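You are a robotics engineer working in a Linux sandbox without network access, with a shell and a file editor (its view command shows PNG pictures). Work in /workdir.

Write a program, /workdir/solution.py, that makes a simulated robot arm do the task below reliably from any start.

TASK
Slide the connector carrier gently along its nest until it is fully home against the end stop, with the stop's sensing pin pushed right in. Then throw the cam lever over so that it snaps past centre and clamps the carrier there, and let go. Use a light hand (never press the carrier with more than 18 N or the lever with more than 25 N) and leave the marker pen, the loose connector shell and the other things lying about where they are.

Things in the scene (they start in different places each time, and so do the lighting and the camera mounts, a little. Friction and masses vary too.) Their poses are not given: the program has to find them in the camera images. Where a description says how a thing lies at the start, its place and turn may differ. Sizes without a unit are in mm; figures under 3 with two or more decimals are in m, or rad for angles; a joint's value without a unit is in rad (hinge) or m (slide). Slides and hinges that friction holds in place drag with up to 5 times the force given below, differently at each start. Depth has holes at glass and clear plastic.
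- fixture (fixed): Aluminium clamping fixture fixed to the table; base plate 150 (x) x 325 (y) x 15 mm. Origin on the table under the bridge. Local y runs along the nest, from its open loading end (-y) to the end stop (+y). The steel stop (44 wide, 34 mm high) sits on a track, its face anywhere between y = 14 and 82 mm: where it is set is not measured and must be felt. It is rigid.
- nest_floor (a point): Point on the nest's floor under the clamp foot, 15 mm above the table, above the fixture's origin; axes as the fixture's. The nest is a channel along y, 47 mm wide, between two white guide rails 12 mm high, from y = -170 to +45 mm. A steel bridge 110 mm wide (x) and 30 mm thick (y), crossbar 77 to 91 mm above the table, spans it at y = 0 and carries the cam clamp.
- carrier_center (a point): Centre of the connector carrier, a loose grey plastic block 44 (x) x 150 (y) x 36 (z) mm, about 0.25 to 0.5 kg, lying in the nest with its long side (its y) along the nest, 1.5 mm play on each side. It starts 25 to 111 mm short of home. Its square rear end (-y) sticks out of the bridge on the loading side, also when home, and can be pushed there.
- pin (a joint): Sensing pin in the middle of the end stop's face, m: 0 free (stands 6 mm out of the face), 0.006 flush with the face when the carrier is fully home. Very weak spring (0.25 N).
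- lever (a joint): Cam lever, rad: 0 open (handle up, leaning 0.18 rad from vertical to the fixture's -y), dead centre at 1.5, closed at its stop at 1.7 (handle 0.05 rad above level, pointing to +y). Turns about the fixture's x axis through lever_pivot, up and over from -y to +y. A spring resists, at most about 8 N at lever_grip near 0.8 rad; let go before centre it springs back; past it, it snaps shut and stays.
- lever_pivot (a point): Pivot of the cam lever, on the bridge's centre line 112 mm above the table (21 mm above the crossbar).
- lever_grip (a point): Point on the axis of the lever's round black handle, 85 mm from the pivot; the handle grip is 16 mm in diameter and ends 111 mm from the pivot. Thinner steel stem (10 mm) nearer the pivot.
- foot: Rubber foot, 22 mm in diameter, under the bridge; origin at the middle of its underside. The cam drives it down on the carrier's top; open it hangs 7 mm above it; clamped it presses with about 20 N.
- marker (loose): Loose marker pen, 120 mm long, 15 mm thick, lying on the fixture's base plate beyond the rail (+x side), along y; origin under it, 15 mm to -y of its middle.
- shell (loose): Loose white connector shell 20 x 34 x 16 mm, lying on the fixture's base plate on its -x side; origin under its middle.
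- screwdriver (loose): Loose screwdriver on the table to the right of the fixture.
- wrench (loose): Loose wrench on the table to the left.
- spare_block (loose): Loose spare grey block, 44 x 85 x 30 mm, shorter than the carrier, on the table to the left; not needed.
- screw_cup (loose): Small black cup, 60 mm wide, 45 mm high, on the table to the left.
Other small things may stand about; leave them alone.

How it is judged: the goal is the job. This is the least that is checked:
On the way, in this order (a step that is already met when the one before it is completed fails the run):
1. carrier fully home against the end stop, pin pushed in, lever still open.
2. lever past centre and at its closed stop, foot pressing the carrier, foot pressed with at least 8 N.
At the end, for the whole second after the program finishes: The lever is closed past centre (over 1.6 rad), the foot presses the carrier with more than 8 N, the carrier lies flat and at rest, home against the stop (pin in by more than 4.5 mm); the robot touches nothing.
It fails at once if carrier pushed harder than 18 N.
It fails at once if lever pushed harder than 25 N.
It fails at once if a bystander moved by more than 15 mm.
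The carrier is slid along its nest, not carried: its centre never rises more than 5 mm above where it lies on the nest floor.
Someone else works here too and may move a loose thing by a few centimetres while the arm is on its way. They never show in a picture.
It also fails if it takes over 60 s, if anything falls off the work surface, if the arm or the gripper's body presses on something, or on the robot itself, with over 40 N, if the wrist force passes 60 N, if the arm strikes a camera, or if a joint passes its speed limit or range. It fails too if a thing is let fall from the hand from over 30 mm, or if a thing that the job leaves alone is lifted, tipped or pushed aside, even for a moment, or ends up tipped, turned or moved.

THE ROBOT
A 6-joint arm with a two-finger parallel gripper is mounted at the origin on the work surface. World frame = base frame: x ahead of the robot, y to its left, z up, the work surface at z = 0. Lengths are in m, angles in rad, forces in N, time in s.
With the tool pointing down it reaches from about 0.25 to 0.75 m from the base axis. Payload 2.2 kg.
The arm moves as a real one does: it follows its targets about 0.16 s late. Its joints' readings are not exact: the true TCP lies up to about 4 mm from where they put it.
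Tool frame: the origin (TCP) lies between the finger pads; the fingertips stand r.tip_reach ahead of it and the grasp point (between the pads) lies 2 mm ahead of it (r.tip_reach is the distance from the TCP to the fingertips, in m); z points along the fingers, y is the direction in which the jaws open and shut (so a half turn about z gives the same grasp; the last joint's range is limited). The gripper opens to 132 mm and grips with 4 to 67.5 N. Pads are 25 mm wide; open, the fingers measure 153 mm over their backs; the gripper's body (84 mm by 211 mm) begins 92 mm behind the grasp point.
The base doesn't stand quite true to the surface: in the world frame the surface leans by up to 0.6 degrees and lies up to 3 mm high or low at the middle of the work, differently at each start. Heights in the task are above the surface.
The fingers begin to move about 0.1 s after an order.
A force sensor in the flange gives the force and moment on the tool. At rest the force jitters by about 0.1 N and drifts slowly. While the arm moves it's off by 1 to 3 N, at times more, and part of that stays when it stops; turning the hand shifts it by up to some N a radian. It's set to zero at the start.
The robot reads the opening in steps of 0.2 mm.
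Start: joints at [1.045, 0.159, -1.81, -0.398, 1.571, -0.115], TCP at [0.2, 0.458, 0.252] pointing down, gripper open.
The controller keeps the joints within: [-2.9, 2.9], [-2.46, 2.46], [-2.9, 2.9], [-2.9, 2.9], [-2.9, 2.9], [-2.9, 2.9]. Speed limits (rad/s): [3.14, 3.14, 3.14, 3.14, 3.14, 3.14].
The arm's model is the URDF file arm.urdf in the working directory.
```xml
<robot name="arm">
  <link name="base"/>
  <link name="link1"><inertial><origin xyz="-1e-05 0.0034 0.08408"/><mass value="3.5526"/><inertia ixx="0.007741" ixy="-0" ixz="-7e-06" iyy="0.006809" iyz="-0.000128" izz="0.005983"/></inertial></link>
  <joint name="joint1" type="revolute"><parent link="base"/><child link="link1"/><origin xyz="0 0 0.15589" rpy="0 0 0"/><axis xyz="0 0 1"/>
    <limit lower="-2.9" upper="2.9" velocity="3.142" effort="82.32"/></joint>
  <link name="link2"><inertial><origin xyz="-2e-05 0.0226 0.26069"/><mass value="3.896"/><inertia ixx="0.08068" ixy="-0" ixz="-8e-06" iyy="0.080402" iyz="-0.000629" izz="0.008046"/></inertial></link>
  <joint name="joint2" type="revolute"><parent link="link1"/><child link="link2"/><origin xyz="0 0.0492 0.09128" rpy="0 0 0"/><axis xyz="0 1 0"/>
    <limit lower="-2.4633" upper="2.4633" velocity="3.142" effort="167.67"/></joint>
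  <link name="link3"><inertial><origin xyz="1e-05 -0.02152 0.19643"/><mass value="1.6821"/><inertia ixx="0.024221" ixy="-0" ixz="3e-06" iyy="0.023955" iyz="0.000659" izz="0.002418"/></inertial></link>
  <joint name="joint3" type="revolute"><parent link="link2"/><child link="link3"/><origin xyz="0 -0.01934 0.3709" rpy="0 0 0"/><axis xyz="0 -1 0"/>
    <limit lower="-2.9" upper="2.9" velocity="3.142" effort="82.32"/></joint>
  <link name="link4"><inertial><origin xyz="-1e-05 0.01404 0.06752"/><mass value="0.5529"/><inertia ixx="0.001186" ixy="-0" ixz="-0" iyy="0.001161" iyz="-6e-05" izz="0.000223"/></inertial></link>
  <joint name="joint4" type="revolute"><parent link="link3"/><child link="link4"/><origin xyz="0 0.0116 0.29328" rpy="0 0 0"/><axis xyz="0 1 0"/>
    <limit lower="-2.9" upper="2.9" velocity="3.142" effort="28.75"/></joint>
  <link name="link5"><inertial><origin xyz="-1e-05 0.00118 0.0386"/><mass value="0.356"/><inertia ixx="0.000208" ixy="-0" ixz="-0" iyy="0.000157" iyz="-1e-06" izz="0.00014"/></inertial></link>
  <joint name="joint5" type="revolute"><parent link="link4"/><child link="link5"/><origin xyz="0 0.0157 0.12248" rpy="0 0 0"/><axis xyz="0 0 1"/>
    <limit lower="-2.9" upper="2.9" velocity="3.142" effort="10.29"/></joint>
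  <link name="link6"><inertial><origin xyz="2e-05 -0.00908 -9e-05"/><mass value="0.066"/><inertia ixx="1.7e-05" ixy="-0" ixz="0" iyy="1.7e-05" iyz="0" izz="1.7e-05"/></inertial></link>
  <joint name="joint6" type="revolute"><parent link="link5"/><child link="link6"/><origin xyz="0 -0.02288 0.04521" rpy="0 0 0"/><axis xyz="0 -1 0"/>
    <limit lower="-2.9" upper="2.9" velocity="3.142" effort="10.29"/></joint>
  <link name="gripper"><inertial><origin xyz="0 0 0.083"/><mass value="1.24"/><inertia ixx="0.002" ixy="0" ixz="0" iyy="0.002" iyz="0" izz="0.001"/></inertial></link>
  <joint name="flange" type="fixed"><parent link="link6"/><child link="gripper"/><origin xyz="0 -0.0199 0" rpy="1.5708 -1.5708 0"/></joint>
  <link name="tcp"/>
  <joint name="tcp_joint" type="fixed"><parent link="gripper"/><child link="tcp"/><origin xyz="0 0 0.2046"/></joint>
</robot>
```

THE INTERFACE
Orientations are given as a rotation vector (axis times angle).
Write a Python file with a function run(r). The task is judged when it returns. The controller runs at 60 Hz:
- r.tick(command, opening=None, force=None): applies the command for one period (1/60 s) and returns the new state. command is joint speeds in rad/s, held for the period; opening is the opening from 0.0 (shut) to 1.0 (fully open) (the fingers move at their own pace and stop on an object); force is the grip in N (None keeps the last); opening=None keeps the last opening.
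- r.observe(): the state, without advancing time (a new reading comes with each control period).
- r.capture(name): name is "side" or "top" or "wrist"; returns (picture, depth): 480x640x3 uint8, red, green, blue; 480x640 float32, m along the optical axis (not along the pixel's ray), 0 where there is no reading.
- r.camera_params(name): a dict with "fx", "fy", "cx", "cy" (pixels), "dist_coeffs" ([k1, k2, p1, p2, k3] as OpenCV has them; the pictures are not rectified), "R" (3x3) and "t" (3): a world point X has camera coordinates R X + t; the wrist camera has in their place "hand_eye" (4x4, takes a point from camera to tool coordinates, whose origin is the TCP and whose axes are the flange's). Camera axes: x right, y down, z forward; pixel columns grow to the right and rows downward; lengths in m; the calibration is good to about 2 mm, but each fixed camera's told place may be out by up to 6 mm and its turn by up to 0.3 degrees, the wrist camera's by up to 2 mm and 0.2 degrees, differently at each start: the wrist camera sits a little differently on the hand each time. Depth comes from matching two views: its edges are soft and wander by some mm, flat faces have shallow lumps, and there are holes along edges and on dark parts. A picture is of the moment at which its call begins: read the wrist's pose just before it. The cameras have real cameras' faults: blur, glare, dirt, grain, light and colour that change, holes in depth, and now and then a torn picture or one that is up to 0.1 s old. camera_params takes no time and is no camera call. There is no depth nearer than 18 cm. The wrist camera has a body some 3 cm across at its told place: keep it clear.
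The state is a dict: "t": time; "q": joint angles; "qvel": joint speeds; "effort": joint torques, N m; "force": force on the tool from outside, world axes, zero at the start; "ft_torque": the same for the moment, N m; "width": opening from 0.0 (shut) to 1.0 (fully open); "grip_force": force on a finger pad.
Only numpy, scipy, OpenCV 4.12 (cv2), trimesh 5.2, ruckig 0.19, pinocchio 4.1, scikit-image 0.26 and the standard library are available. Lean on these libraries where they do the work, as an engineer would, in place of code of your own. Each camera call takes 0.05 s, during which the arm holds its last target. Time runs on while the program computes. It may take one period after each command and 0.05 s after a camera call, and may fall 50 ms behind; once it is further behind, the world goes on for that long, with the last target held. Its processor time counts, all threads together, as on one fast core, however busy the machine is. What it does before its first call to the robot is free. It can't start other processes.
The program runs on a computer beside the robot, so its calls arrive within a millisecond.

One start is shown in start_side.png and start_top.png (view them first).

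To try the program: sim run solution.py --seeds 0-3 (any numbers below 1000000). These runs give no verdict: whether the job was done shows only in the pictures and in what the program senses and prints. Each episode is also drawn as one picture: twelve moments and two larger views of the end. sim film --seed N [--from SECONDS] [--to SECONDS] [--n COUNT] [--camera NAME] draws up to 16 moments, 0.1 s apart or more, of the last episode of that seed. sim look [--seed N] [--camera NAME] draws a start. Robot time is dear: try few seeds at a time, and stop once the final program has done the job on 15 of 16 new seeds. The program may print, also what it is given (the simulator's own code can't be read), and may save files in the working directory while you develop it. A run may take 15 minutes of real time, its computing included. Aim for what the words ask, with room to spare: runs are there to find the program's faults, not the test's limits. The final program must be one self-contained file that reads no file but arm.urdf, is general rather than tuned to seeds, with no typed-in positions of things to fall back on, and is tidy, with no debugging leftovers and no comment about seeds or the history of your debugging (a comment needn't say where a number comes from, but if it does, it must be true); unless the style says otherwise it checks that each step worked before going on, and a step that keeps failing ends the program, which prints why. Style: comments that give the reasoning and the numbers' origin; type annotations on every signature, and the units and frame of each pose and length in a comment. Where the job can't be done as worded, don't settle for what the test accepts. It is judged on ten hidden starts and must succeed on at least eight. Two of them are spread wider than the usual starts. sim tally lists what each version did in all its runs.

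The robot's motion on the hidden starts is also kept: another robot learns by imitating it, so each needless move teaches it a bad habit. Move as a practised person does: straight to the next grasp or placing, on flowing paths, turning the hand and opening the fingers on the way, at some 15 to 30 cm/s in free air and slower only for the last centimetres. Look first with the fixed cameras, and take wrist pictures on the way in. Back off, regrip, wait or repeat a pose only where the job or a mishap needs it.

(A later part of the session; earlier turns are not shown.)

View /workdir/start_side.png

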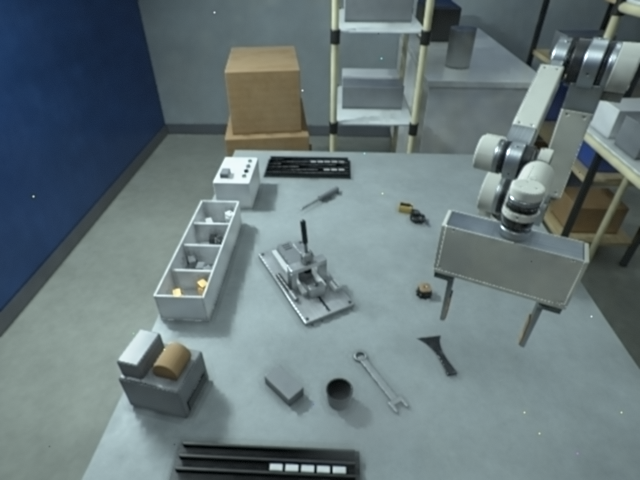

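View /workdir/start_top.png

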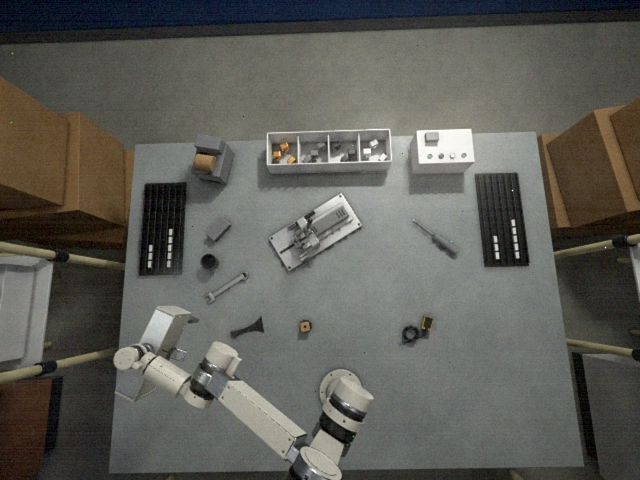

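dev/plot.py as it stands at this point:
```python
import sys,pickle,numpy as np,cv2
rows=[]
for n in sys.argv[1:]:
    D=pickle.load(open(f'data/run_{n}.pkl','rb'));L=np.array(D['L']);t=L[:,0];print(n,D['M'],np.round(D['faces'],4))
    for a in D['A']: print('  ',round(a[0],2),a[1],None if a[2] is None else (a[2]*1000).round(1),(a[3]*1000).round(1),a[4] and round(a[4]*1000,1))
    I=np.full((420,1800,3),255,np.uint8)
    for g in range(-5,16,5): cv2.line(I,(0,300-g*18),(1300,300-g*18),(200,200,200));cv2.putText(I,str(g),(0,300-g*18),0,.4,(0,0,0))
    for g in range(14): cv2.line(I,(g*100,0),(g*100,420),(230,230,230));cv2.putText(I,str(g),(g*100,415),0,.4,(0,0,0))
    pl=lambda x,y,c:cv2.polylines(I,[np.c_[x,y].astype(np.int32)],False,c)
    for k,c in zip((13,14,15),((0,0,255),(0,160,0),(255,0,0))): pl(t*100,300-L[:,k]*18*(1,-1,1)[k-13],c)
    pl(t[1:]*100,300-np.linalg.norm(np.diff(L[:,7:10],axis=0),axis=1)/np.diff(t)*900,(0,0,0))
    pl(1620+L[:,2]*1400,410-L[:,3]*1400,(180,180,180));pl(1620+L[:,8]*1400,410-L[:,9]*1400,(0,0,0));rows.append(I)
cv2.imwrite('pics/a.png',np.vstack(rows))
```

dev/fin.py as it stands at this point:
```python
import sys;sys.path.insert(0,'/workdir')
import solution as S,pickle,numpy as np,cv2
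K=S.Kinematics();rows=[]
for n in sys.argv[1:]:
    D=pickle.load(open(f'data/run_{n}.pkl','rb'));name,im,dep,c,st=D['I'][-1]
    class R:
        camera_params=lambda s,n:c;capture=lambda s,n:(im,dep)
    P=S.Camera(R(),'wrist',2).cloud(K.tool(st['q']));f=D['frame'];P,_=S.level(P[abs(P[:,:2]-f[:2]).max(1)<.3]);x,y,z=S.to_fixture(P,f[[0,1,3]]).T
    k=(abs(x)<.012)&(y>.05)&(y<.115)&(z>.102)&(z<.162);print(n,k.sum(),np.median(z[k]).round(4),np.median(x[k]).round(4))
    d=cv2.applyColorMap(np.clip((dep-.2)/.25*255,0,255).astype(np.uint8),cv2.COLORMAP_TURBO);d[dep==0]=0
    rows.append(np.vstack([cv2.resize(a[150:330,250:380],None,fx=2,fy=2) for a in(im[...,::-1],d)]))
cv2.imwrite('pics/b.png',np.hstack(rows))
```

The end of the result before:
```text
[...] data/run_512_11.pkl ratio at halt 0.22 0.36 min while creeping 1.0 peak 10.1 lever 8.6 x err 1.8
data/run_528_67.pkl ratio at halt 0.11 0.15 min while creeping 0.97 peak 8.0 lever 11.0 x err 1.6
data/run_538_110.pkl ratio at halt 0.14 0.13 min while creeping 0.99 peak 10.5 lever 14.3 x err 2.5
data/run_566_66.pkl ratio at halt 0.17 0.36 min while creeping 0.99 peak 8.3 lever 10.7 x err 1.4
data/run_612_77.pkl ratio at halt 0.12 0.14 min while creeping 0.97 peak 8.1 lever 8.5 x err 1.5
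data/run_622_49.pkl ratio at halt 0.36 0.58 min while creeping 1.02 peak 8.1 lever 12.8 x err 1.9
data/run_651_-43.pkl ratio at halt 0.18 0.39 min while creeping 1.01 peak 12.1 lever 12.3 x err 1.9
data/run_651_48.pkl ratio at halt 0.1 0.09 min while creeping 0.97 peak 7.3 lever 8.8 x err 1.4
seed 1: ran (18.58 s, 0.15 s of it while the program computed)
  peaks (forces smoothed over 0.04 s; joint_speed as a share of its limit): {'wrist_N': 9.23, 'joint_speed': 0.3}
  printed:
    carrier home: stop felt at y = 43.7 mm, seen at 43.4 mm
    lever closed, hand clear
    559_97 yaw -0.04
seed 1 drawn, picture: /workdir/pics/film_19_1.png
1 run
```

```bash
cd /workdir; sed -i 's/g\*100/g*70/g; s/t\*100/t*70/; s/t\[1:\]\*100/t[1:]*70/; s/range(14)/range(19)/' dev/plot.py; python3 dev/plot.py 559_97; python3 dev/fin.py 559_97; sim film --seed 1 --from 9.5 --to 17.5 --n 16 --camera wrist
```

View /workdir/pics/a.png

```text
559_97 [('push_carrier_home', 4.6167), ('throw_lever', 7.2833), ('lever_is_closed', 11.4333), ('lever_is_closed', 17.2333)] [0.0443 0.0424 0.0434]
   0.25 True [559.6 103.8  -2.3 -62.3] [559.6 103.8  -2.3 -62.3] -175.6
   0.25 True [561.7  95.   -1.4 -54.9] [560.6  99.4  -1.8 -58.6] None
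   2.43 True [559.2  98.8  -1.4 -48.1] [559.3  98.8  -1.4 -50.5] None
   2.83 True [558.8  97.4  -1.  -46.4] [559.1  98.1  -1.2 -48.7] -177.1
   3.23 True [558.4  96.5  -0.6 -46.5] [558.8  97.6  -1.  -48. ] -174.9
   3.63 True [ 5.584e+02  9.680e+01 -4.000e-01 -4.710e+01] [558.7  97.4  -0.9 -47.8] -176.7
   11.48 True [558.2  97.1  -1.8 -33. ] [558.6  97.3  -1.  -45.5] None
   11.63 True [559.8  97.1  -1.5 -35.2] [558.8  97.3  -1.1 -43.8] None
   11.78 True [559.9  97.1  -1.3 -37.8] [559.   97.3  -1.1 -42.9] None
   17.28 True [559.6  96.4  -1.3 -34.8] [559.1  97.1  -1.2 -41.8] None
559_97 329 0.122 0.0021
picture: /workdir/pics/part_0_1.png
```

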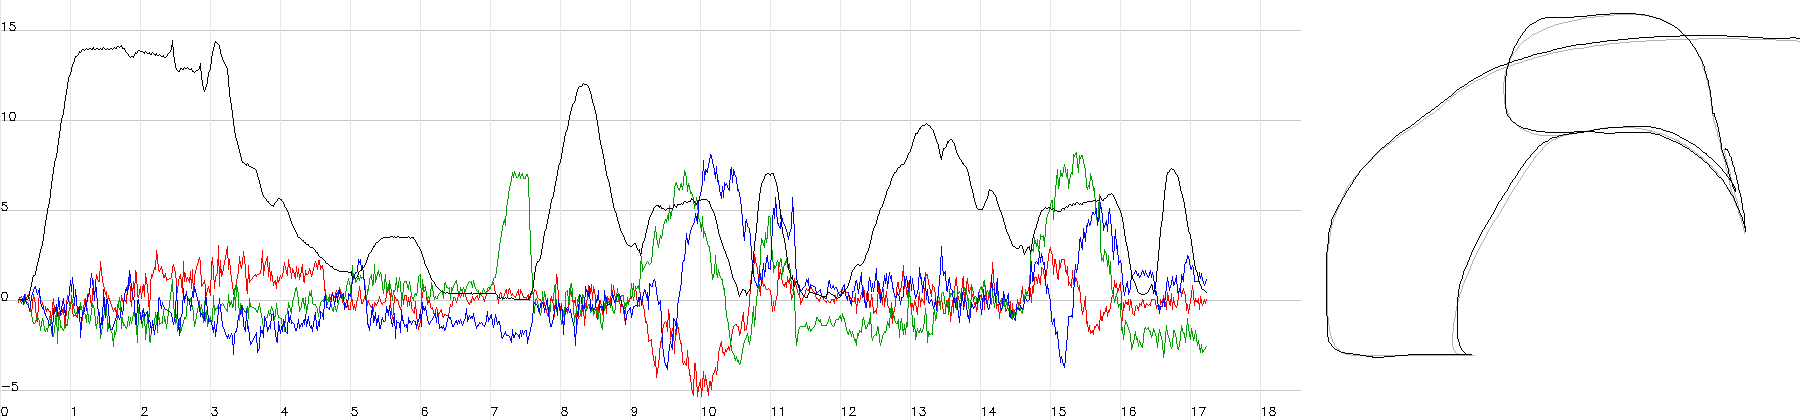

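```bash
cd /workdir; sed -n 1,100p solution.py; echo ......; sed -n '/^class Hand/,$p' solution.py; awk 'length>100{print FILENAME": "FNR}' solution.py
```

```text
"""Push the connector carrier home against its stop, then throw the cam lever.

Both are done with the shut fingers, by the "nose": the fingertips' edge on the
camera's side. Nothing is gripped, so nothing can be lifted or dropped.

Units are m, rad, s and N throughout. Frames:
  world    the robot's base frame.
  fixture  origin on the table under the bridge, y along the nest towards the
           stop, z normal to the table.
A hand pose is (x, y, z, tilt, roll, turn) in the fixture frame: the nose's place, then
turns about x, y and z from the upright hand whose camera is on its +y side.
"""
from __future__ import annotations

from dataclasses import dataclass
from itertools import product
from pathlib import Path
from typing import Any, Callable

import cv2
import numpy as np
import pinocchio as pin
from scipy.interpolate import BSpline
from scipy.optimize import lsq_linear

Array = np.ndarray

# ---- Robot (from the task's text) -------------------------------------------
DT = 1 / 60
LAG = 0.16                  # the arm follows its targets this late
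CAPTURE_TIME = 0.05         # the target is held this long during a camera call
MAX_PICTURE_AGE = 0.1
HALF_PAD = 0.0125           # tool x from the TCP to the nose
# The hand's body as a box in the tool frame, from 90 mm behind the TCP back to the flange.
BODY_MIDDLE, BODY_HALF = np.array([0.0, 0.0, -0.147]), np.array([0.042, 0.106, 0.057])
MAX_JOINT_SPEED = 2.5       # 80 % of the limit
JOINT_LIMITS = np.array([2.9, 2.46, 2.9, 2.9, 2.9, 2.9])

# ---- Fixture, in its own frame (from the task's text unless noted) ----------
# Outlines are (half width in x, lowest y, highest y).
PLATE = (0.075, -0.189, 0.136)   # the ends' y were measured in wrist depth pictures
BRIDGE = (0.055, -0.015, 0.015)
CARRIER_LANE = (0.0225, -1.0, 1.0)  # the carrier may be anywhere along it
PLATE_Z, STOP_Z, CARRIER_Z, BRIDGE_Z, PIVOT_Z = 0.015, 0.049, 0.051, 0.091, 0.112
CARRIER_LENGTH = 0.150
STOP_TRACK = (0.014, 0.082)      # y range of the stop's face
STOP_THICKNESS = 0.020           # measured in wrist depth pictures
HANDLE_LEAN = 0.18               # the open handle's lean from upright towards -y
HANDLE_RADIUS = 0.008

# ---- Motion, in the fixture frame -------------------------------------------
AIR_SPEED = 0.28
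TOUCH_SPEED = 0.03          # for meeting things that give way: carrier and handle
SLIDE_SPEED = 0.07
CREEP_SPEED = 0.007         # for the rigid stop: the force then rises up to 5 N more in the lag
CREEP_LENGTH = 0.005        # creep from this far before where the stop was seen
THROW_SPEED = 0.11
ACCELERATION = 0.5
PUSH_Z = 0.039              # on the carrier's rear face (15 to 51 mm), fingers above the rails
PUSH_TILT = 0.38            # keeps the hand's body and camera 30 mm behind the open lever
TILT_SPAN = (-0.16, -0.07)  # the nose's y over which a lesser tilt must grow to PUSH_TILT
ENTRY_TILTS = (PUSH_TILT, 0.22, 0.06)                # to choose from for reach and room
ENTRY_ROLLS = (0.0, -0.1, 0.1, -0.2, 0.2, -0.3, -0.4)
# (Least elbow bend, most elbow bend, room around the hand's body). By choice the arm stays
# 40 mm short of full stretch and 0.3 rad short of the elbow's limit; at a pinch half that.
MARGINS = ((0.7, 2.6, 0.025), (0.5, 2.75, 0.010))
OVER_LEVER_Z = 0.265        # the open handle ends 221 mm above the table
THROW_RADIUS = 0.090        # on the grip, 21 mm from its end
THROW_ANGLES = (1.63, 1.68)  # first and second try: past centre (1.5), short of the stop (1.7)

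# ---- Forces -----------------------------------------------------------------
BUMP_FORCE = 7.0            # sudden change in free air; motion alone makes 1 to 3 N
LEVER_FORCE = 19.0          # the spring takes about 8 N; the limit is 25 N
# First and second try at the stop: (force, how far short of the seen stop it may be felt).
# The force is above the sliding drag; 4 mm tells the stop from its pin, which stands 6 mm out.
HOME_TRIES = ((6.0, 0.004), (8.0, 0.008))
PUSH_FORCE = 10.0           # ends the push even with no stall seen; the limit is 18 N
OVERRUN = 0.011             # how far past the seen stop to feel for it


class StepFailed(Exception):
    """A step did not work and cannot be put right."""


def rot_z(angle: float) -> Array:
    """Rotation matrix about z."""
    return pin.rpy.rpyToMatrix(0.0, 0.0, float(angle))


# =============================================================================
# Seeing. Depth only: the colour pictures can be burnt out, and all is grey.
# =============================================================================
class Camera:
    """Turns one camera's depth pictures into points, using every `stride`-th pixel."""

    def __init__(self, r: Any, name: str, stride: int) -> None:
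        self.r, self.name, self.stride = r, name, stride
        self.params = p = r.camera_params(name)
        matrix = np.array([[p["fx"], 0, p["cx"]], [0, p["fy"], p["cy"]], [0, 0, 1]])
        rows, cols = np.mgrid[:480:stride, :640:stride]
......
class Hand:
    """Steers the nose in the fixture frame, and looks with the wrist camera on the way."""

    DOWN = np.array([[0.0, 1, 0], [1, 0, 0], [0, 0, -1]])   # the upright hand's axes
    LOOK_PERIOD = 0.4
    BLEND_TIME = 0.1    # of each of two lags through which new sightings ease into the path

    def __init__(self, r: Any, kinematics: Kinematics, scene: Scene) -> None:
        self.r, self.kinematics, self.scene = r, kinematics, scene
        self.camera = Camera(r, "wrist", 2)
        self.nose = np.array([HALF_PAD, 0.0, r.tip_reach])  # in the tool frame
        self.history = [r.observe()]
        self.q_target = self.history[-1]["q"].copy()
        self.blend = np.tile(np.r_[scene.frame, scene.rear], (2, 1))
        self.force_offset = np.zeros(3)
        self.target = self.pose()       # hand pose last ordered, fixture frame

    def axes(self) -> tuple[Array, Array]:
        """World origin and rotation of the fixture frame that the hand steers by."""
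        return self.blend[1, :3], self.scene.lean @ rot_z(self.blend[1, 3])

    def pose(self, ticks_ago: int = 0) -> Array:
        """Measured hand pose in the fixture frame."""
        origin, axes = self.axes()
        tool = self.kinematics.tool(self.history[-1 - ticks_ago]["q"])
        return np.r_[(tool[:3, :3] @ self.nose + tool[:3, 3] - origin) @ axes,
                     pin.rpy.matrixToRpy(axes.T @ tool[:3, :3] @ self.DOWN)]

    def here(self, speed: float) -> Via:
        """The last ordered pose, as the start of a path."""
        return Via(*self.target[:3], speed, self.target[3:].copy())

    def force(self, ticks: int = 2) -> Array:
        """Force on the hand in the fixture's axes, averaged over the last ticks."""
        reading = np.mean([s["force"] for s in self.history[-ticks:]], axis=0)
        return reading @ self.axes()[1] - self.force_offset

    def tare(self) -> None:
        """Zero the force on the last half second, spent in free air: turning the hand shifts it."""
        self.force_offset = self.force_offset + self.force(30)

    def joints(self, pose: Array, near: Array) -> Array:
        """Joint angles close to `near` for a hand pose."""
        origin, axes = self.axes()
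        rotation = axes @ pin.rpy.rpyToMatrix(pose[3:6]) @ self.DOWN
        return self.kinematics.solve(origin + axes @ pose[:3] - rotation @ self.nose, rotation, near)

    def can_follow(self, path: Array, least_bend: float, most_bend: float, room: float) -> bool:
        """Whether a planned path suits the joints and leaves `room` around the hand's body."""
        origin, axes = self.axes()
        obstacles = self.scene.obstacles @ axes.T + origin
        q = self.q_target
        for row in path[::6]:
            q = self.joints(row, q)
            tool = self.kinematics.tool(q)
            beyond = np.abs((obstacles - tool[:3, 3]) @ tool[:3, :3] - BODY_MIDDLE) - BODY_HALF
            # A few stray depth points do not make an obstacle.
            crowded = np.count_nonzero(np.linalg.norm(np.maximum(beyond, 0), axis=1) < room) > 3
            in_range = (np.abs(q) < JOINT_LIMITS - 0.08).all() and least_bend < -q[2] < most_bend
            if crowded or not in_range:
                return False
        return True

    def order(self, pose: Array) -> None:
        """Order a hand pose for one period, fingers shut."""
        q = self.joints(pose, self.q_target)
        speeds = (q - self.q_target) / DT
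        if (np.abs(q) > JOINT_LIMITS - 0.02).any():
            raise StepFailed("the fixture lies outside the joints' range")
        speeds /= max(1.0, np.abs(speeds).max() / MAX_JOINT_SPEED)
        self.q_target = self.q_target + speeds * DT
        self.target = pose
        self.history.append(self.r.tick(speeds, opening=0.0, force=20.0))

    def settle(self, duration: float) -> None:
        """Hold the target while the arm catches up with it."""
        for _ in range(round(duration / DT)):
            self.order(self.target)

    def look(self) -> Array | None:
        """Take a wrist picture into the scene; returns its points in the fixture frame."""
        state = self.r.observe()
        tool = self.kinematics.tool(state["q"])
        old = min(self.history[-12:], key=lambda s: abs(state["t"] - s["t"] - MAX_PICTURE_AGE))
        moved = tool @ np.linalg.inv(self.kinematics.tool(old["q"]))
        origin = self.scene.frame[:3]
        drift = np.r_[moved[:3, :3] @ origin + moved[:3, 3] - origin, pin.log3(moved[:3, :3])[2]]
        local = self.scene.add(self.camera.cloud(tool), Scene.WRIST_ERROR, drift)
        self.scene.wrist_pictures += local is not None
        return local

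    def follow(self, path: Array, halt: Callable[[], bool] | None = None,
               watch: Callable[[Array], bool] | None = None) -> bool:
        """Run along a planned path; False if `halt` ended it early.

        Wrist pictures are taken while `watch` holds for the measured hand pose.
        """
        planned_rear = self.scene.rear
        self.blend[:, 4] = planned_rear
        index, next_look = 0, 0.0
        held = round(CAPTURE_TIME / DT)
        while index < len(path):
            now = self.history[-1]["t"]
            looking = watch is not None and now >= next_look and watch(self.pose())
            # The target stands still during a picture: leading it by half the gap evens that out.
            row = path[min(index + (held + 1) // 2 * looking, len(path) - 1)]
            self.blend[0] += DT / self.BLEND_TIME * (
                np.r_[self.scene.frame, self.scene.rear] - self.blend[0])
            self.blend[1] += DT / self.BLEND_TIME * (self.blend[0] - self.blend[1])
            pose = row[:6].copy()
            pose[1] += row[6] * (self.blend[1, 4] - planned_rear)
            self.order(pose)
            if halt is not None and halt():
                return False
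            index += 1
            if looking:
                local = self.look()
                if local is not None:
                    self.scene.read_nest(local, from_wrist=True)
                index += held
                next_look = now + self.LOOK_PERIOD
        return True

    def bumped(self) -> bool:
        """Whether the hand has met something where there should be air."""
        return bool(np.linalg.norm(self.force() - self.force(30)) > BUMP_FORCE)


# =============================================================================
# The job. All places below are in the fixture frame.
# =============================================================================
def nest_in_view(pose: Array) -> bool:
    """Whether the wrist camera sees the fixture, with the fingers still above the carrier."""
    return abs(pose[0]) < 0.2 and pose[1] < 0.0 and pose[2] > 0.085


def path_behind_carrier(hand: Hand, posture: Array, over_lever: bool) -> Array:
    """Path down behind the carrier, ending on the move towards it with angles `posture`."""
    start, rear = hand.here(AIR_SPEED), hand.scene.rear
    vias = [start]
    if over_lever:
        vias += [Via(0.65 * start.x, 0.65 * start.y - 0.03, OVER_LEVER_Z, AIR_SPEED,
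                     0.7 * start.angles + 0.3 * posture),
                 Via(0.12 * start.x, -0.09, OVER_LEVER_Z + 0.015, AIR_SPEED,
                     0.1 * start.angles + 0.9 * posture)]
    vias += [Via(0, rear - gap, z, speed, posture, follow=1) for gap, z, speed in (
        (0.035, 0.170, 0.20), (0.035, 0.075, 0.10), (0.028, PUSH_Z, 0.06),
        (0.016, PUSH_Z, 0.04), (0.008, PUSH_Z, TOUCH_SPEED))]
    return plan(vias, end_speed=TOUCH_SPEED)


def choose_posture(hand: Hand) -> Array:
    """The hand's angles behind the carrier: leaning back, as far as reach and room allow.

    That far from the lever the hand may be more upright. It may also roll about the nest's
    axis, which changes no clearance along the nest and keeps the nose square to the carrier.
    """
    postures = [np.array([tilt, roll, 0.0]) for tilt in ENTRY_TILTS for roll in ENTRY_ROLLS]
    postures.sort(key=lambda p: PUSH_TILT - p[0] + 2 * abs(p[1]))
    for margins, posture in product(MARGINS, postures):
        if hand.can_follow(path_behind_carrier(hand, posture, over_lever=True), *margins):
            return posture
    raise StepFailed("the carrier's rear end is out of reach")


def on_centre_line(y: float, z: float, speed: float, posture: Array) -> Via:
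    """A via over the nest's centre line, leaning back as far as the lever demands there."""
    return Via(0, y, z, speed, np.r_[np.interp(y, TILT_SPAN, (posture[0], PUSH_TILT)), posture[1:]])


def reach_behind_carrier(hand: Hand, posture: Array) -> None:
    """Swing over the lever and down behind the carrier, looking on the way."""
    for attempt in range(3):
        path = path_behind_carrier(hand, posture, over_lever=attempt == 0)
        if hand.follow(path, hand.bumped, nest_in_view) and hand.scene.wrist_pictures:
            return
        # Rise from where the hand really is, which also takes any load off, and look again.
        hand.target = hand.pose()
        x, y, z = hand.target[:3]
        above = Via(x, y, max(z + 0.03, 0.2), 0.2, hand.target[3:])
        hand.follow(plan([hand.here(0.1), above]), watch=nest_in_view)
        if y > -0.06:   # stopped short of the far side of the lever: no safe way down from here
            break
    raise StepFailed("cannot get behind the carrier: the way is blocked or the wrist camera blind")


def is_blocked(hand: Hand, force: float) -> bool:
    """Whether the push has met something rigid.

    Drag, the pin and the sensor's drift can add up to `force`, so the hand must stall too.
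    """
    ticks = 8
    stalled = hand.pose()[1] - hand.pose(ticks)[1] < 0.5 * CREEP_SPEED * ticks * DT
    return bool(-hand.force()[1] > (force if stalled else PUSH_FORCE))


def push_carrier_home(hand: Hand, posture: Array) -> None:
    """Slide the carrier until it is felt to stand against the stop, where the stop was seen."""
    nearest, farthest = hand.scene.home_range()
    hand.tare()
    y = hand.target[1]
    creep_from = max(nearest - CREEP_LENGTH, y + 0.002)
    if creep_from - y > 0.035:      # long enough to speed up once the carrier has been met
        stages = [(y + 0.012, TOUCH_SPEED), (y + 0.022, SLIDE_SPEED),
                  (creep_from - 0.010, SLIDE_SPEED)]
    else:
        stages = [(max(creep_from - 0.004, y + 0.001), TOUCH_SPEED)]
    stages += [(creep_from, CREEP_SPEED), (farthest + OVERRUN, CREEP_SPEED)]
    vias = [on_centre_line(place, PUSH_Z, speed, posture) for place, speed in stages]
    path = plan([hand.here(TOUCH_SPEED), *vias], TOUCH_SPEED, CREEP_SPEED, degree=1)
    for force, tolerance in HOME_TRIES:
        if hand.follow(path, lambda: is_blocked(hand, force)):
            raise StepFailed("the carrier met no stop where one should be")
        # The target has run on by the lag and the arm's give: take that back to ease off.
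        felt = hand.target[1] = hand.pose()[1]
        if felt > nearest - tolerance:
            print(f"carrier home: stop felt at y = {1000 * (felt + CARRIER_LENGTH):.1f} mm, "
                  f"seen at {1000 * (nearest + CARRIER_LENGTH):.1f} mm")
            return
        # Held up early: let the load go, then creep on a little more firmly.
        hand.settle(2 * LAG)
        path = plan([hand.here(CREEP_SPEED), vias[-1]], end_speed=CREEP_SPEED)
    raise StepFailed(f"the carrier sticks {1000 * (nearest - felt):.0f} mm short of the stop")


def on_handle(angle: float, speed: float, posture: Array, gap: float = 0.0) -> Via:
    """The nose on the back of the handle at a lever angle, or `gap` behind it.

    The hand comes upright as the lever goes over, so only the nose touches.
    """
    along = np.array([np.sin(angle - HANDLE_LEAN), np.cos(angle - HANDLE_LEAN)])
    behind = np.array([-along[1], along[0]])
    y, z = THROW_RADIUS * along + (HANDLE_RADIUS + gap) * behind
    via = on_centre_line(y, PIVOT_Z + z, speed, posture)
    via.angles *= 1 - angle / THROW_ANGLES[-1]
    return via


def lever_is_closed(hand: Hand) -> bool:
    """Whether the wrist camera shows the handle lying level, pointing to +y."""
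    for _ in range(3):
        local = hand.look()
        if local is not None:
            x, y, z = local.T
            handle = (np.abs(x) < 0.012) & (y > 0.05) & (y < 0.115)
            # The closed handle's top is about 12 mm above the pivot; at centre it is 29 mm.
            heights = z[handle & (z > PIVOT_Z - 0.01) & (z < PIVOT_Z + 0.05)]
            if len(heights) >= 10 and np.median(heights) < PIVOT_Z + 0.018:
                return True
        hand.settle(0.1)
    return False


def throw_lever(hand: Hand, posture: Array) -> None:
    """Leave the carrier, sweep the handle past centre, lift off and see that it stayed."""
    # Straight back first: rising while still pressing would lift the carrier's end.
    y = hand.target[1]
    lead_in = [(y - 0.006, PUSH_Z, 0.06), (y - 0.013, PUSH_Z, 0.08),
               (y - 0.014, PUSH_Z + 0.015, 0.15), (y - 0.006, 0.10, 0.25), (-0.062, 0.18, 0.25)]
    for last_angle in THROW_ANGLES:
        vias = [hand.here(0.05), *(on_centre_line(*via, posture) for via in lead_in),
                on_handle(0, 0.10, posture, 0.025), on_handle(0, 0.05, posture, 0.010),
                on_handle(0, 0.04, posture),
                *(on_handle(a, THROW_SPEED, posture) for a in np.linspace(0, last_angle, 12)[1:])]
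        vias[-1].speed = TOUCH_SPEED
        if not hand.follow(plan(vias), lambda: np.linalg.norm(hand.force()) > LEVER_FORCE):
            hand.target = hand.pose()
            hand.settle(LAG)
            raise StepFailed("the lever will not go over with a light hand")
        _, y, z = hand.target[:3]
        hand.follow(plan([hand.here(0.1), Via(0, y - 0.015, z + 0.06, 0.2, hand.target[3:])]))
        hand.settle(LAG)
        if lever_is_closed(hand):
            print("lever closed, hand clear")
            return
        # It sprang back: return over the top of the open handle.
        lead_in = [(0.06, OVER_LEVER_Z + 0.02, 0.2), (-0.02, OVER_LEVER_Z + 0.02, 0.2),
                   (-0.085, OVER_LEVER_Z, 0.2), (-0.085, 0.2, 0.15)]
    raise StepFailed("the lever does not stay closed")


def run(r: Any) -> None:
    """Do the job; if a step cannot be done, stop and print why."""
    kinematics, finder = Kinematics(), FixtureFinder()
    try:
        hand = Hand(r, kinematics, survey(r, finder))
        posture = choose_posture(hand)
        reach_behind_carrier(hand, posture)
        push_carrier_home(hand, posture)
        throw_lever(hand, posture)
    except StepFailed as failure:
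        print(f"stopped: {failure}")
solution.py: 479
```

```bash
cd /workdir; python3 - <<'E'
s=open('solution.py').read()
def rep(a,b):
    global s
    assert s.count(a)==1,a
    s=s.replace(a,b)
rep("        return self.kinematics.solve(origin + axes @ pose[:3] - rotation @ self.nose, rotation, near)\n","        tcp = origin + axes @ pose[:3] - rotation @ self.nose\n        return self.kinematics.solve(tcp, rotation, near)\n")
rep("LEVER_FORCE = 19.0          # the spring takes about 8 N; the limit is 25 N","LEVER_FORCE = 20.0          # spring (8 N) and pad friction make up to 14 N; the limit is 25 N")
rep("        self.blend = np.tile","        # The two lags' states: the fixture's world x, y, z, yaw and the carrier's rear y.\n        self.blend = np.tile")
rep("    vias += [Via(0, rear - gap","    # Down some 3 cm behind the rear face, so that a late shift of the carrier does no harm.\n    vias += [Via(0, rear - gap")
rep("    if creep_from - y > 0.035: ","    # Stages are (the nose's y, speed there).\n    if creep_from - y > 0.035: ")
rep("would lift the carrier's end.\n","would lift the carrier's end.\n    # The lead-in's points are (y, z, speed).\n")
rep("# The job. All places below are in the fixture frame.","# The job. All places below are the nose's, in m in the fixture frame, and\n# `posture` is the hand's (tilt, roll, turn) as it comes down behind the carrier.")
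rep("keeps the hand's body and camera 30 mm behind","keeps the hand's body and camera over 30 mm behind")
open('solution.py','w').write(s)
E
sim run solution.py --seeds 100-103; sim run solution.py --seeds 104-107
```

```text
seed 100: ran (13.02 s, 0.12 s of it while the program computed)
  peaks (forces smoothed over 0.04 s; joint_speed as a share of its limit): {'wrist_N': 8.89, 'joint_speed': 0.32}
  printed:
    carrier home: stop felt at y = 55.4 mm, seen at 55.5 mm
    lever closed, hand clear
seed 101: ran (14.02 s, 0.15 s of it while the program computed)
  peaks (forces smoothed over 0.04 s; joint_speed as a share of its limit): {'wrist_N': 8.59, 'joint_speed': 0.28}
  printed:
    carrier home: stop felt at y = 77.4 mm, seen at 76.7 mm
    lever closed, hand clear
seed 102: ran (13.05 s, 0.12 s of it while the program computed)
  peaks (forces smoothed over 0.04 s; joint_speed as a share of its limit): {'wrist_N': 7.7, 'joint_speed': 0.26}
  printed:
    carrier home: stop felt at y = 44.5 mm, seen at 45.4 mm
    lever closed, hand clear
seed 103: ran (14.1 s, 0.12 s of it while the program computed)
  peaks (forces smoothed over 0.04 s; joint_speed as a share of its limit): {'wrist_N': 8.52, 'joint_speed': 0.28}
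  printed:
    carrier home: stop felt at y = 72.9 mm, seen at 71.6 mm
    lever closed, hand clear
seed 100 drawn, picture: /workdir/pics/film_23_100.png
seed 101 drawn, picture: /workdir/pics/film_23_101.png
seed 102 drawn, picture: /workdir/pics/film_23_102.png
seed 103 drawn, picture: /workdir/pics/film_23_103.png
4 run
seed 104: ran (13.02 s, 0.12 s of it while the program computed)
  peaks (forces smoothed over 0.04 s; joint_speed as a share of its limit): {'wrist_N': 8.86, 'joint_speed': 0.29}
  printed:
    carrier home: stop felt at y = 66.1 mm, seen at 65.4 mm
    lever closed, hand clear
seed 105: ran (13.28 s, 0.12 s of it while the program computed)
  peaks (forces smoothed over 0.04 s; joint_speed as a share of its limit): {'wrist_N': 10.81, 'joint_speed': 0.4}
  printed:
    carrier home: stop felt at y = 77.8 mm, seen at 76.7 mm
    lever closed, hand clear
seed 106: ran (13.4 s, 0.12 s of it while the program computed)
  peaks (forces smoothed over 0.04 s; joint_speed as a share of its limit): {'wrist_N': 9.23, 'joint_speed': 0.33}
  printed:
    carrier home: stop felt at y = 24.0 mm, seen at 22.8 mm
    lever closed, hand clear
seed 107: ran (12.88 s, 0.12 s of it while the program computed)
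  peaks (forces smoothed over 0.04 s; joint_speed as a share of its limit): {'wrist_N': 8.2, 'joint_speed': 0.3}
  printed:
    carrier home: stop felt at y = 16.6 mm, seen at 15.5 mm
    lever closed, hand clear
seed 104 drawn, picture: /workdir/pics/film_27_104.png
seed 105 drawn, picture: /workdir/pics/film_27_105.png
seed 106 drawn, picture: /workdir/pics/film_27_106.png
seed 107 drawn, picture: /workdir/pics/film_27_107.png
4 run
```

```bash
cd /workdir; sim run solution.py --seeds 108-111 | grep -v drawn; sim run solution.py --seeds 112-115 | grep -v drawn; sim tally solution.py
python3 -c "
import cv2,glob,numpy as np
I=[cv2.imread(glob.glob(f'pics/film_*_{s}.png')[0]) for s in range(100,116)]
W=[cv2.putText(cv2.resize(x[840:990,235:365],None,fx=1.7,fy=1.7,interpolation=cv2.INTER_CUBIC),str(100+i),(3,18),0,.6,(0,255,255),2) for i,x in enumerate(I)]
cv2.imwrite('pics/a.png',np.vstack([np.hstack(W[:8]),np.hstack(W[8:])]))
W=[np.vstack([cv2.resize(x[y+80:y+210,c+70:c+230],None,fx=1.4,fy=1.4) for y,c in((0,0),(450,900))]) for x in I]
cv2.imwrite('pics/b.png',np.vstack([np.hstack(W[:8]),np.hstack(W[8:])]))"
```

View /workdir/pics/a.png

View /workdir/pics/b.png

```text
seed 108: ran (12.76 s, 0.16 s of it while the program computed)
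  peaks (forces smoothed over 0.04 s; joint_speed as a share of its limit): {'wrist_N': 9.31, 'joint_speed': 0.26}
  printed:
    carrier home: stop felt at y = 20.0 mm, seen at 19.7 mm
    lever closed, hand clear
seed 109: ran (12.43 s, 0.12 s of it while the program computed)
  peaks (forces smoothed over 0.04 s; joint_speed as a share of its limit): {'wrist_N': 8.1, 'joint_speed': 0.25}
  printed:
    carrier home: stop felt at y = 26.5 mm, seen at 28.4 mm
    lever closed, hand clear
seed 110: ran (13.32 s, 0.16 s of it while the program computed)
  peaks (forces smoothed over 0.04 s; joint_speed as a share of its limit): {'wrist_N': 9.43, 'joint_speed': 0.3}
  printed:
    carrier home: stop felt at y = 34.9 mm, seen at 34.2 mm
    lever closed, hand clear
seed 111: ran (13.6 s, 0.15 s of it while the program computed)
  peaks (forces smoothed over 0.04 s; joint_speed as a share of its limit): {'wrist_N': 8.43, 'joint_speed': 0.31}
  printed:
    carrier home: stop felt at y = 67.7 mm, seen at 67.0 mm
    lever closed, hand clear
4 run
seed 112: ran (13.04 s, 0.12 s of it while the program computed)
  peaks (forces smoothed over 0.04 s; joint_speed as a share of its limit): {'wrist_N': 8.18, 'joint_speed': 0.29}
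  printed:
    carrier home: stop felt at y = 47.4 mm, seen at 48.1 mm
    lever closed, hand clear
seed 113: ran (13.15 s, 0.12 s of it while the program computed)
  peaks (forces smoothed over 0.04 s; joint_speed as a share of its limit): {'wrist_N': 10.34, 'joint_speed': 0.34}
  printed:
    carrier home: stop felt at y = 35.6 mm, seen at 36.9 mm
    lever closed, hand clear
seed 114: ran (14.33 s, 0.13 s of it while the program computed)
  peaks (forces smoothed over 0.04 s; joint_speed as a share of its limit): {'wrist_N': 10.32, 'joint_speed': 0.37}
  printed:
    carrier home: stop felt at y = 60.3 mm, seen at 57.5 mm
    lever closed, hand clear
seed 115: ran (12.62 s, 0.12 s of it while the program computed)
  peaks (forces smoothed over 0.04 s; joint_speed as a share of its limit): {'wrist_N': 9.8, 'joint_speed': 0.33}
  printed:
    carrier home: stop felt at y = 20.9 mm, seen at 23.4 mm
    lever closed, hand clear
4 run
version 1, dev/cap.py: 6 runs, on seeds 0-5; peak wrist force 0 N, highest fall 0 mm, largest shift of a thing to be left alone 0 mm
version 2, dev/e1.py: 2 runs, on seeds 0,4; peak wrist force 2 N, highest fall 0 mm, largest shift of a thing to be left alone 0 mm
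version 3, dev/log.py: 1 runs, on seeds 0; peak wrist force 10 N, highest fall 0 mm, largest shift of a thing to be left alone 0 mm
version 4, dev/log.py: 4 runs, on seeds 3,12,15,44; peak wrist force 12 N, highest fall 0 mm, largest shift of a thing to be left alone 0 mm
version 5, dev/log.py: 5 runs, on seeds 5-8,23; peak wrist force 11 N, highest fall 0 mm, largest shift of a thing to be left alone 0 mm
version 6, dev/log_a.py: 1 runs, on seeds 1; peak wrist force 9 N, highest fall 0 mm, largest shift of a thing to be left alone 0 mm
version 7, solution.py as it stands: 16 runs, on seeds 100-115; peak wrist force 11 N, highest fall 0 mm, largest shift of a thing to be left alone 0 mm
```

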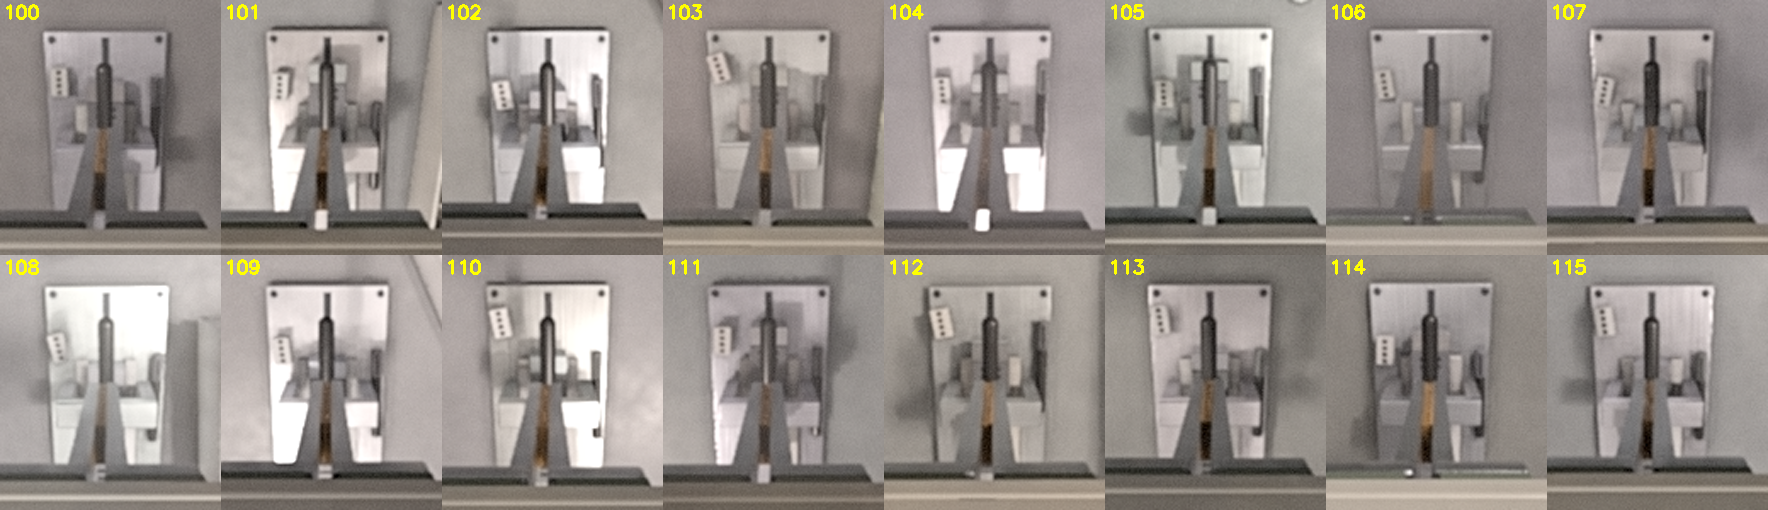

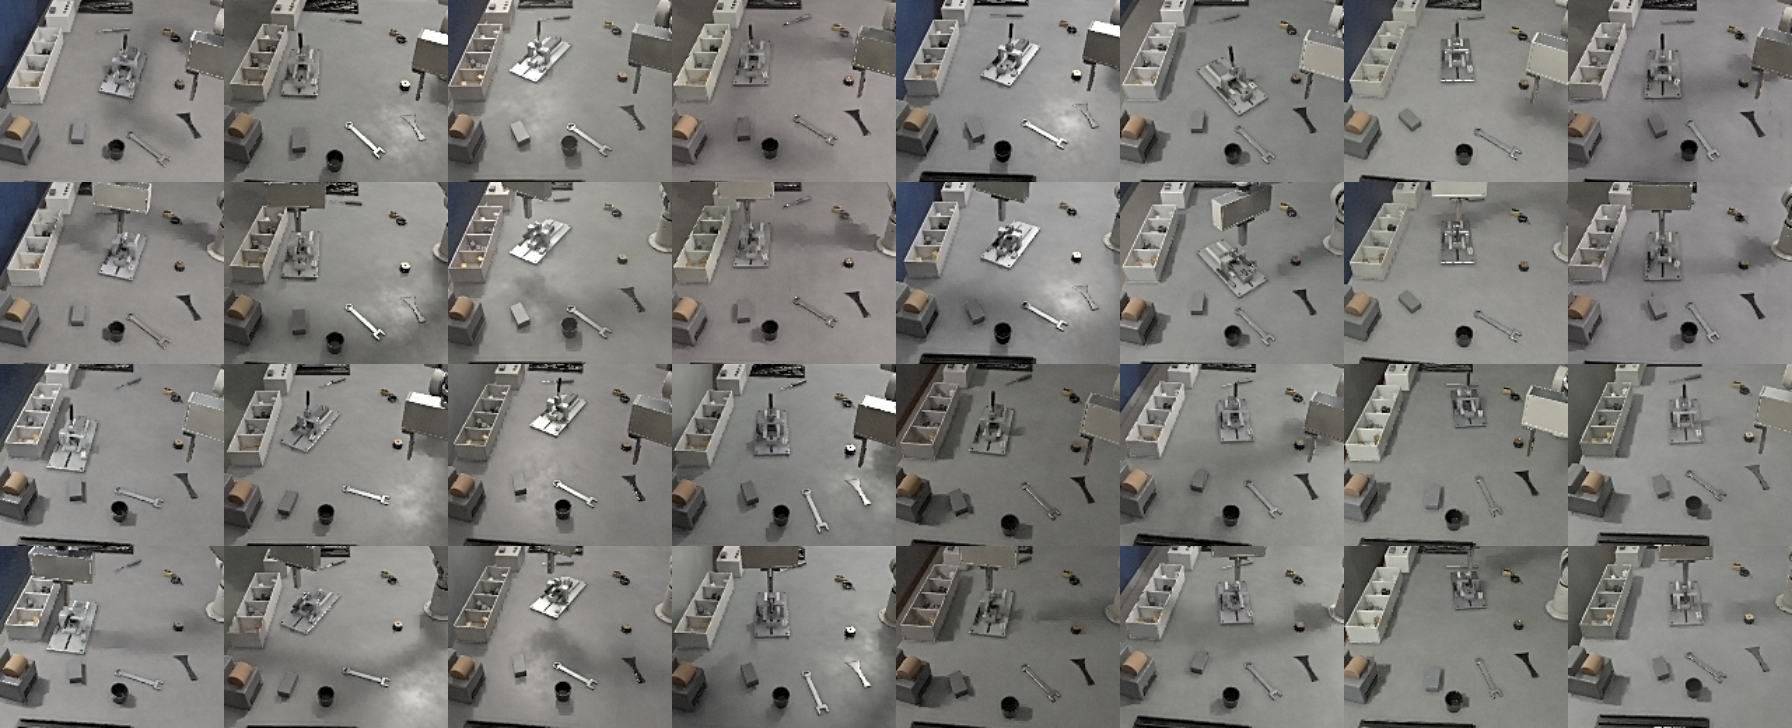

